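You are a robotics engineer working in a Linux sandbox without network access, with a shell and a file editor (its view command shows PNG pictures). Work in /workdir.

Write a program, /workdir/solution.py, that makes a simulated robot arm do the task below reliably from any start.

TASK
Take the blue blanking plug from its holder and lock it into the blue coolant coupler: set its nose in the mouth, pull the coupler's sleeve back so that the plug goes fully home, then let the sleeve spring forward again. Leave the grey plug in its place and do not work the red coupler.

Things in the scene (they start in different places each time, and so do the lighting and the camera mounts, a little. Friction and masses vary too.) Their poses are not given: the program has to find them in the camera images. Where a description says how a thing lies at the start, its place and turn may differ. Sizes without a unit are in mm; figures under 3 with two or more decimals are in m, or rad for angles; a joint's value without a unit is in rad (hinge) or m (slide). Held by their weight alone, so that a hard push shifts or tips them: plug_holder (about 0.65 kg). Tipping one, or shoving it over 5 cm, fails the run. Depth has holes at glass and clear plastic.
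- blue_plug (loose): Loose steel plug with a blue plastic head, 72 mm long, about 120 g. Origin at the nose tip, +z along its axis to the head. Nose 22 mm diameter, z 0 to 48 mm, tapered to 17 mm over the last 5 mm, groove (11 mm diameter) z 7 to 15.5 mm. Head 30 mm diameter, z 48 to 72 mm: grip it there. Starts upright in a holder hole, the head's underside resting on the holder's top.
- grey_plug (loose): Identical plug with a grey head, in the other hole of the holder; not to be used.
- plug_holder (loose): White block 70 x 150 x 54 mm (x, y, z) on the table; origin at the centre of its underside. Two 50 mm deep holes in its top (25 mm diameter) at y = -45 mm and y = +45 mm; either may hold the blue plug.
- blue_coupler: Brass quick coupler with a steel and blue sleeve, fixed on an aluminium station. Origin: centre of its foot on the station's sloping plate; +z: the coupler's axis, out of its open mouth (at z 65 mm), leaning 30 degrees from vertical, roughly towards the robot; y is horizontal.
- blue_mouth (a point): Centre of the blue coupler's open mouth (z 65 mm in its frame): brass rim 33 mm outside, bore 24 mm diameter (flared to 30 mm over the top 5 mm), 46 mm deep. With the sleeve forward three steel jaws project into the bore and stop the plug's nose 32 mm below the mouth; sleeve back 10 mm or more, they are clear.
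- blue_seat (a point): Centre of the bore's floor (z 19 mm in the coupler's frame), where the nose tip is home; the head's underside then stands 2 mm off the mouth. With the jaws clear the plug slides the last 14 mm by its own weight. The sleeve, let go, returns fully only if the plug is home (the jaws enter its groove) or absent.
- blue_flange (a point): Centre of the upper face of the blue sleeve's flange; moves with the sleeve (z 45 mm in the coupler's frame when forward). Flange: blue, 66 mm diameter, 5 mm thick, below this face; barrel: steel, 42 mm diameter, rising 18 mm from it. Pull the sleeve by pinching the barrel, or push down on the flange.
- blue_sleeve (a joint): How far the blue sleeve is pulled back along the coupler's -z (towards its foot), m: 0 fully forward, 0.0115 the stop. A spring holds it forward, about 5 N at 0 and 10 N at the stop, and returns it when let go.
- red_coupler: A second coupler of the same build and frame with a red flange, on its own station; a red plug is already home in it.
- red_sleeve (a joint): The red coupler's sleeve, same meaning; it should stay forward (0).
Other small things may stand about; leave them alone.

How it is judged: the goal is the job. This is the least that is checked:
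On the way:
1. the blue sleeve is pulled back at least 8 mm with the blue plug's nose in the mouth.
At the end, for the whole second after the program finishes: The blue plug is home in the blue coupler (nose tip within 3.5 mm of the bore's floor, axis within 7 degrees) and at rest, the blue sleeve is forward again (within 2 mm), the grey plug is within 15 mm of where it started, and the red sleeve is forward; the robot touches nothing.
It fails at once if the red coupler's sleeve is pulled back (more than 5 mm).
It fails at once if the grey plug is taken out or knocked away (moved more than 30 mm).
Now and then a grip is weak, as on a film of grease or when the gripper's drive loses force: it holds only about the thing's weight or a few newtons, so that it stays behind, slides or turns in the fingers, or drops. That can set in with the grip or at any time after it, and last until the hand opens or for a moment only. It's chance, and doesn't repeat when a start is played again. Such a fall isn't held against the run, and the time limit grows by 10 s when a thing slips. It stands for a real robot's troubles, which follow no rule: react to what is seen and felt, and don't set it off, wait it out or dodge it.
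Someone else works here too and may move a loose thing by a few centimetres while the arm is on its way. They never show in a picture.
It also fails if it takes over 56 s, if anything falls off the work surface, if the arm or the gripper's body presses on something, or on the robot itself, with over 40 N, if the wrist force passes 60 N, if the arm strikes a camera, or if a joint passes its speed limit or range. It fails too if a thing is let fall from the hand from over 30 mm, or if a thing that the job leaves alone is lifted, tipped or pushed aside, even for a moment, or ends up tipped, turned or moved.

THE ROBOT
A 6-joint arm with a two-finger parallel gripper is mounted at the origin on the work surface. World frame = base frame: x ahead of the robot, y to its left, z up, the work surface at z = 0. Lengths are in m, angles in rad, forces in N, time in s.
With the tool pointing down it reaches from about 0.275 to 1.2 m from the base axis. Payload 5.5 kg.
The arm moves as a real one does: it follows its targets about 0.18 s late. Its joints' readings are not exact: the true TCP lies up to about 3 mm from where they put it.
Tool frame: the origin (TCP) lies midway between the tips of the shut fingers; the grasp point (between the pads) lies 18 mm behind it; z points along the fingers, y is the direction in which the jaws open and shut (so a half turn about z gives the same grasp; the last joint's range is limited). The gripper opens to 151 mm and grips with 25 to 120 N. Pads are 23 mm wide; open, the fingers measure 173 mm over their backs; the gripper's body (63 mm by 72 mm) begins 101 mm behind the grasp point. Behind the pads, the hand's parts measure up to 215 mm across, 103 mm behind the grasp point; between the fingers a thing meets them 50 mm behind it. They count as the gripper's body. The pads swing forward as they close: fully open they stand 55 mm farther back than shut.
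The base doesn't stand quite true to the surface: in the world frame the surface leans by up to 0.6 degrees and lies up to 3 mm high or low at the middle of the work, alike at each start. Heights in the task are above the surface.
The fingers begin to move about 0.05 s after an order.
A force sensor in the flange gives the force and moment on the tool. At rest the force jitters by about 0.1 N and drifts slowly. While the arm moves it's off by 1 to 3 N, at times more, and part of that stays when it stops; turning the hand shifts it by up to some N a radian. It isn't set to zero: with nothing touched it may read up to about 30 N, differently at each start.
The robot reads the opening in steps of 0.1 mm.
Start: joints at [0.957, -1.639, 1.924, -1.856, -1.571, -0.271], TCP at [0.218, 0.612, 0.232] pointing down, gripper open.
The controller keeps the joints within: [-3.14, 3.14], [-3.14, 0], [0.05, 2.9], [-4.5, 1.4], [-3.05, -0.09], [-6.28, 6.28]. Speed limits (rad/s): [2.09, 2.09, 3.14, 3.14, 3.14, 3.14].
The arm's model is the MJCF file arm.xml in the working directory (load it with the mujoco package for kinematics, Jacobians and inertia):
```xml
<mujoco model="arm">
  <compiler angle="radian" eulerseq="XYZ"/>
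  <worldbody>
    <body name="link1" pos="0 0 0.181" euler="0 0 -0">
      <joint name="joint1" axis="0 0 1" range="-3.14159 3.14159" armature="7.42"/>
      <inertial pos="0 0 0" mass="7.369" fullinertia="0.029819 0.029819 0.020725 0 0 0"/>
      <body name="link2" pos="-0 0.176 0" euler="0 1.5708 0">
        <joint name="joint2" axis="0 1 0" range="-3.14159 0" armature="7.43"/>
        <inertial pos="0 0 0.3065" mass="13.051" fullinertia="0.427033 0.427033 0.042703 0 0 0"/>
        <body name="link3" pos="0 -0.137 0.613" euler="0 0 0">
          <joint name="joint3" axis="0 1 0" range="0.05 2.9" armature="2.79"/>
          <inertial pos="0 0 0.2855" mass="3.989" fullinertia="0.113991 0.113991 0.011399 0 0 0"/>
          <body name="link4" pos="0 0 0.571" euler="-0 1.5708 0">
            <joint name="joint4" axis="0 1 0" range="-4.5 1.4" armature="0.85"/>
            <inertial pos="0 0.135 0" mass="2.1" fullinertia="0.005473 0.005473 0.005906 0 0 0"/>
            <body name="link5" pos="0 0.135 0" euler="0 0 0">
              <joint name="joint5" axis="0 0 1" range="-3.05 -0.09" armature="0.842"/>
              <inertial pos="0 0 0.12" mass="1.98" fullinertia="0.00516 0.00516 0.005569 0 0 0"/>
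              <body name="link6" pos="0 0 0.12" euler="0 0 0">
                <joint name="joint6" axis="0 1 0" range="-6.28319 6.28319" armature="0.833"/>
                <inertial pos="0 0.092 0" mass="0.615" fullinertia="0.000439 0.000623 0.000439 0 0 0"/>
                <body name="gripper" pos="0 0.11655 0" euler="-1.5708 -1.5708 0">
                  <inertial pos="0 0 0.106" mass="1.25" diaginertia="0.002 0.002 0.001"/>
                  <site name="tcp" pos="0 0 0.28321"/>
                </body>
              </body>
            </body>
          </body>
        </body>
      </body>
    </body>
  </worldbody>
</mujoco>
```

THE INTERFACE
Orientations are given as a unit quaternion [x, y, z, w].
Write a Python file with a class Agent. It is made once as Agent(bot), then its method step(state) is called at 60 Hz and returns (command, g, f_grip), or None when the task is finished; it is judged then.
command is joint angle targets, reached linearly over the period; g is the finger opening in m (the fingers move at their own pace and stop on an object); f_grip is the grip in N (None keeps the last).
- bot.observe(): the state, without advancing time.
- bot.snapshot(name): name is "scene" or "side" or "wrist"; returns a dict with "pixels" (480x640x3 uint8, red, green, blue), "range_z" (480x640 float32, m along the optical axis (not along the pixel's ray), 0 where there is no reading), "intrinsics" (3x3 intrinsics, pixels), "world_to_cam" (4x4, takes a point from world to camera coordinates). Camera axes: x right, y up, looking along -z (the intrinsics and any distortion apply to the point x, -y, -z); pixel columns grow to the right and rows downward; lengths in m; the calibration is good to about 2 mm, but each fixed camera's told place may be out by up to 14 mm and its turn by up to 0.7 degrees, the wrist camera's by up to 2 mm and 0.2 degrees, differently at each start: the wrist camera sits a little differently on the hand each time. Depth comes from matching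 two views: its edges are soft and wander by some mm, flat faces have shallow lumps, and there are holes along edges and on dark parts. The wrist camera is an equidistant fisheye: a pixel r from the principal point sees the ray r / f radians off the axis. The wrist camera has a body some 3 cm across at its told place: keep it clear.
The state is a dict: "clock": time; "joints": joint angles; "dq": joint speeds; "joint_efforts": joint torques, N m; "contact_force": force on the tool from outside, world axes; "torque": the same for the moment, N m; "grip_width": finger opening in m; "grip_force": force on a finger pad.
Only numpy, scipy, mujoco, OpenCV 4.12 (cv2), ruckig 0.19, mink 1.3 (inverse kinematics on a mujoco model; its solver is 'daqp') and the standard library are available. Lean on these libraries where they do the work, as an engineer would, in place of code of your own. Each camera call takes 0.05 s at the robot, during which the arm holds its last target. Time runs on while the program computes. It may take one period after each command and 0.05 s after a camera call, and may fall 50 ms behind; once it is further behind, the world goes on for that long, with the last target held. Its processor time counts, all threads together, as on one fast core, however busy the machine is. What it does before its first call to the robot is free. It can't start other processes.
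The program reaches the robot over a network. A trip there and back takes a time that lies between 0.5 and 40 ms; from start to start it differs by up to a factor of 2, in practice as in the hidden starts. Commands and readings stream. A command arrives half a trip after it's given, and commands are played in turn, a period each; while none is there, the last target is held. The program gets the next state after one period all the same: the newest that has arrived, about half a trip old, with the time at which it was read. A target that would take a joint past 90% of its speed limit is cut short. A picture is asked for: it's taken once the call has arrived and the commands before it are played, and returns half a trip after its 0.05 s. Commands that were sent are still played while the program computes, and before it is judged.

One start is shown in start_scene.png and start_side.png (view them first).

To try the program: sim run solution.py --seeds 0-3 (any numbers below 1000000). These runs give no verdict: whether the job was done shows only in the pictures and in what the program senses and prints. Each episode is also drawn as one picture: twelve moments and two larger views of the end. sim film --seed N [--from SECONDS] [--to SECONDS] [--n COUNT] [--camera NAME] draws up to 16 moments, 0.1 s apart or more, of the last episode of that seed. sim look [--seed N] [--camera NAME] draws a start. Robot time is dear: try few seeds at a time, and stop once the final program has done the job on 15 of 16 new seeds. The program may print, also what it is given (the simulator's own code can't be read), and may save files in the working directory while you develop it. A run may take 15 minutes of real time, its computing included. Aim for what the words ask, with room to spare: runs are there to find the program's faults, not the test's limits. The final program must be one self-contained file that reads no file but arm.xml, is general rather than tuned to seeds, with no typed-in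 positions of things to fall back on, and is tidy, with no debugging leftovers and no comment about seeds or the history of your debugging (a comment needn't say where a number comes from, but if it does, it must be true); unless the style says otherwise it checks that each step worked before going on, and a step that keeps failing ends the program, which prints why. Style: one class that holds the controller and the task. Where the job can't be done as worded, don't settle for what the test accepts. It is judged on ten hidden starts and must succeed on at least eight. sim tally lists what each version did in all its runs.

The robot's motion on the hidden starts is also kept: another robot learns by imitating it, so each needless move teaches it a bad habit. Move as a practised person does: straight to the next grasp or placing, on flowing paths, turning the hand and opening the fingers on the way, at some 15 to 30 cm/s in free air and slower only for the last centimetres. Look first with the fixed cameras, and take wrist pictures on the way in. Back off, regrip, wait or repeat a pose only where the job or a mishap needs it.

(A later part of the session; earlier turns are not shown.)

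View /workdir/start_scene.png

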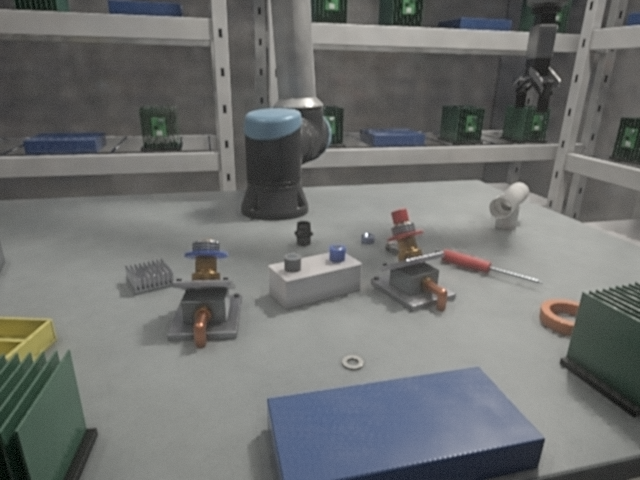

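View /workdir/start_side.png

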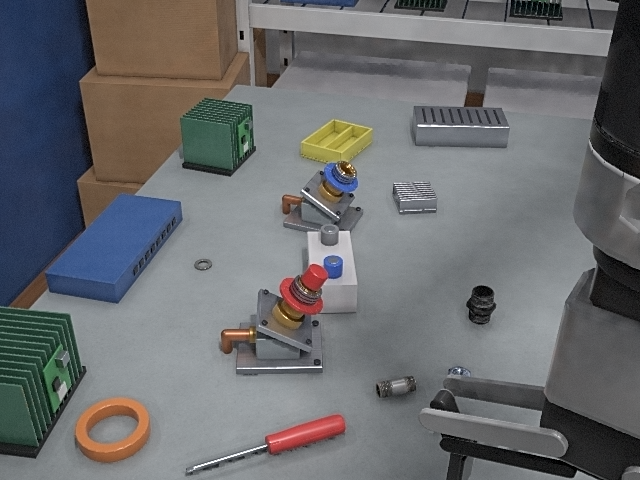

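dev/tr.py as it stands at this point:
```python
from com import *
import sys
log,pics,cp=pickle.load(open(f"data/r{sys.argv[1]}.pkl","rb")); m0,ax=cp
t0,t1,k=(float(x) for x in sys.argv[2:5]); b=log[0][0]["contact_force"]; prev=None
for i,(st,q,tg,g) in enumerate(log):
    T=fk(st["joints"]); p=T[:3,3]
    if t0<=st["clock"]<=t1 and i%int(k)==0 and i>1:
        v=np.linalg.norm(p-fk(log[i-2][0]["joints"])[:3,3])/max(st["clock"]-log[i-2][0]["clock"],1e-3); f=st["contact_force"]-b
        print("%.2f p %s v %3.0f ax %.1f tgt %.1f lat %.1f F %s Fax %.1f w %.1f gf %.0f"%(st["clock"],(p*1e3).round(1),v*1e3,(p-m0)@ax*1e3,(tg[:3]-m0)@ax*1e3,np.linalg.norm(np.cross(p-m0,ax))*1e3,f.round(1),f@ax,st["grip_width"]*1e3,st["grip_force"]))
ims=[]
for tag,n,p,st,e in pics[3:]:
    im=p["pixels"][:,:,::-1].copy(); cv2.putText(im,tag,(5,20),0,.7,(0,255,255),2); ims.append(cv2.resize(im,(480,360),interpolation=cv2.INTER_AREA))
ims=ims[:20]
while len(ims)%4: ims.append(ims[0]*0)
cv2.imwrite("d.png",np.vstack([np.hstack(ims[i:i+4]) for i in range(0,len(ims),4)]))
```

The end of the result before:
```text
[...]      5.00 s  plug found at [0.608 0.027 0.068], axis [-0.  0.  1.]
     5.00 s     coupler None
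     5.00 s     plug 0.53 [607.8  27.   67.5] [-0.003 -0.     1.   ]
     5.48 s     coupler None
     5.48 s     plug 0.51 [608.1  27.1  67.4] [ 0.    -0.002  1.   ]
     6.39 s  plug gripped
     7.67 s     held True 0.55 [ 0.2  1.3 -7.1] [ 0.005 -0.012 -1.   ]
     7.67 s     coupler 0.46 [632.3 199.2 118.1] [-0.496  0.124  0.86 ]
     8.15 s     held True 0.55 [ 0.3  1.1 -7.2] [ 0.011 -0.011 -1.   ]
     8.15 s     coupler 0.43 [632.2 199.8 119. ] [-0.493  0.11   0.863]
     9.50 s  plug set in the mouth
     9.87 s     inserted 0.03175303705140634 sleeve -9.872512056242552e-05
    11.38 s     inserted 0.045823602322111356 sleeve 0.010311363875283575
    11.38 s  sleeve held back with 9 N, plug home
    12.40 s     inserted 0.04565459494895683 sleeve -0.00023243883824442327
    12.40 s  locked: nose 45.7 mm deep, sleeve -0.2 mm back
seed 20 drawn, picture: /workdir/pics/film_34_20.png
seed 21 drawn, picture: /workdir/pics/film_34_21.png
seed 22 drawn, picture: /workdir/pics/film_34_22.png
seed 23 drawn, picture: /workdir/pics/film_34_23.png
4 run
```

```bash
cd /workdir/dev; python tr.py 21 11 20 12 | cut -c1-120; sim film --seed 21 --from 11 --to 19 --n 16 --camera side
```

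View /workdir/dev/d.png

```text
11.14 p [484.9 190.7  51.6] v   4 ax 4.9 tgt 5.7 lat 154.2 F [ 0.2 -1.  -0.5] Fax -0.6 w 52.0 gf 0
11.41 p [484.2 190.9  52.5] v   3 ax 6.0 tgt 6.1 lat 154.3 F [-0.2 -1.  -0.1] Fax -0.1 w 52.0 gf 0
11.61 p [484.2 189.9  51.6] v  20 ax 5.1 tgt -2.4 lat 155.0 F [-0.4 -0.2  0.7] Fax 0.8 w 52.0 gf 0
11.81 p [484.  188.9  42.3] v  66 ax -3.0 tgt -15.4 lat 159.6 F [ 0.1 -1.7  0.9] Fax 0.5 w 52.0 gf 0
12.01 p [482.9 189.6  27.3] v  78 ax -15.3 tgt -27.7 lat 167.0 F [-0.  -0.8  0.2] Fax 0.1 w 52.0 gf 0
12.21 p [481.7 190.5  13.7] v  54 ax -26.4 tgt -31.1 lat 173.9 F [-0.3 -0.7 -0.4] Fax -0.3 w 52.0 gf 0
12.41 p [481.4 190.8   8.9] v  10 ax -30.4 tgt -31.1 lat 176.4 F [-0.  -1.  -0.8] Fax -0.8 w 35.0 gf 0
12.61 p [481.8 190.9   8.7] v   2 ax -30.8 tgt -25.2 lat 176.0 F [-0.8 -0.9  6.5] Fax 5.9 w 27.8 gf 30
12.81 p [480.9 190.9  18.3] v 103 ax -22.1 tgt 6.5 lat 172.4 F [-0.4 -0.7 -2.8] Fax -2.3 w 27.7 gf 30
13.01 p [481.6 190.9  51.6] v 194 ax 6.5 tgt 42.8 lat 157.0 F [-0.3 -1.  -1.3] Fax -1.1 w 27.7 gf 30
13.21 p [482.8 191.8  92.3] v 207 ax 41.2 tgt 74.6 lat 138.0 F [-2.7 -1.8 -0.1] Fax 1.0 w 27.7 gf 30
13.41 p [494.3 200.1 133.9] v 234 ax 72.7 tgt 102.1 lat 107.9 F [-1.6 -0.3 -0.9] Fax -0.1 w 27.7 gf 30
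13.61 p [514.1 213.7 174.1] v 220 ax 99.4 tgt 112.0 lat 69.9 F [-1.5 -2.2  0.4] Fax 0.8 w 27.7 gf 30
13.88 p [537.6 230.  196.9] v 100 ax 109.6 tgt 102.7 lat 34.8 F [-2.1 -1.2  0.2] Fax 1.0 w 27.7 gf 30
14.07 p [555.8 240.7 197.1] v 102 ax 102.2 tgt 88.6 lat 15.6 F [-0.6 -0.7 -2.1] Fax -1.6 w 27.7 gf 30
14.34 p [571.7 244.7 184.3] v  57 ax 83.9 tgt 71.3 lat 7.7 F [-1.1 -0.8 -1.2] Fax -0.6 w 27.7 gf 30
14.54 p [578.3 243.7 174.2] v  61 ax 71.8 tgt 61.9 lat 7.0 F [-2.1 -0.5 -0.8] Fax 0.3 w 27.7 gf 30
14.74 p [583.  242.7 165.9] v  42 ax 62.2 tgt 54.0 lat 7.0 F [-1.7 -1.  -1.2] Fax -0.3 w 27.7 gf 30
14.94 p [587.  241.7 158.9] v  40 ax 54.1 tgt 46.0 lat 7.0 F [-2.1 -0.5 -0.5] Fax 0.5 w 27.7 gf 30
15.14 p [590.9 240.8 152. ] v  40 ax 46.1 tgt 38.0 lat 7.0 F [-1.7 -0.5 -0.7] Fax 0.2 w 27.7 gf 30
15.34 p [594.8 239.9 145.1] v  39 ax 38.1 tgt 31.4 lat 7.0 F [-1.4 -0.6 -1.1] Fax -0.3 w 27.7 gf 30
15.54 p [597.6 239.2 139.9] v  19 ax 32.2 tgt 30.6 lat 7.0 F [-1.  -0.5 -0.9] Fax -0.4 w 27.7 gf 30
15.74 p [598.3 239.  138.4] v   6 ax 30.6 tgt 30.6 lat 7.1 F [-0.5 -1.   0.2] Fax 0.3 w 51.8 gf 0
15.94 p [598.6 238.7 138. ] v   3 ax 30.0 tgt 30.6 lat 7.0 F [-0.9 -1.  -0.3] Fax 0.1 w 52.0 gf 0
16.14 p [599.1 238.5 138.6] v   4 ax 30.2 tgt 30.6 lat 6.2 F [-0.9 -1.3  0. ] Fax 0.3 w 52.0 gf 0
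16.34 p [599.8 238.3 138.9] v   4 ax 30.2 tgt 30.6 lat 5.4 F [-0.5 -0.8 -0.6] Fax -0.4 w 52.0 gf 0
16.54 p [600.5 238.  139.2] v   4 ax 30.1 tgt 30.6 lat 4.6 F [-0.6 -1.6 -0.1] Fax 0.0 w 52.0 gf 0
16.74 p [601.3 237.7 139.5] v   4 ax 29.9 tgt 30.6 lat 3.8 F [-1.3 -1.6  0.8] Fax 1.1 w 52.0 gf 0
16.94 p [602.1 237.5 139.8] v   4 ax 29.7 tgt 30.6 lat 2.9 F [-0.9 -1.8  0.7] Fax 0.8 w 52.0 gf 0
17.14 p [602.9 237.2 140. ] v   5 ax 29.4 tgt 30.6 lat 2.1 F [-0.6 -1.   1.2] Fax 1.2 w 52.0 gf 0
17.34 p [603.9 237.  140.2] v   5 ax 29.1 tgt 30.6 lat 1.2 F [-0.8 -1.2 -0.5] Fax -0.2 w 52.0 gf 0
17.54 p [604.6 236.9 140.3] v   1 ax 28.8 tgt 30.6 lat 0.6 F [-0.8 -1.3 -0.2] Fax 0.1 w 52.0 gf 0
17.74 p [603.9 236.6 140.7] v   2 ax 29.5 tgt 25.4 lat 0.7 F [-1.3 -0.7 -0.1] Fax 0.5 w 52.0 gf 0
17.94 p [607.4 235.8 135.9] v  57 ax 23.6 tgt 7.2 lat 0.1 F [-0.9 -1.2  0.1] Fax 0.4 w 52.0 gf 0
18.21 p [616.6 233.5 119.5] v  66 ax 4.6 tgt -11.7 lat 0.1 F [-0.8 -0.3  0.5] Fax 0.8 w 52.0 gf 0
18.41 p [624.  231.7 106.3] v  70 ax -10.6 tgt -20.4 lat 0.0 F [-0.6 -0.7 -0.2] Fax 0.1 w 52.0 gf 0
18.61 p [628.3 230.6  98.5] v  32 ax -19.5 tgt -24.7 lat 0.1 F [-1.  -0.7  0. ] Fax 0.4 w 52.0 gf 0
18.81 p [630.8 230.   94.3] v  23 ax -24.5 tgt -29.0 lat 0.0 F [-4.2 -1.1  3.9] Fax 5.2 w 52.0 gf 3
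19.01 p [632.8 229.5  90.7] v  18 ax -28.6 tgt -32.0 lat 0.1 F [-5.  -1.1  4.4] Fax 6.1 w 52.0 gf 3
19.21 p [634.3 229.2  88. ] v  14 ax -31.7 tgt -33.7 lat 0.1 F [-6.5 -0.8  5.4] Fax 7.8 w 52.0 gf 4
19.41 p [635.  229.   86.7] v   4 ax -33.3 tgt -33.7 lat 0.1 F [-6.8 -1.3  6.5] Fax 8.8 w 52.0 gf 4
19.73 p [635.2 228.9  86.4] v   1 ax -33.6 tgt -33.9 lat 0.1 F [-6.8 -1.4  6.7] Fax 9.0 w 52.0 gf 4
picture: /workdir/dev/pics/part_0_21.png
```

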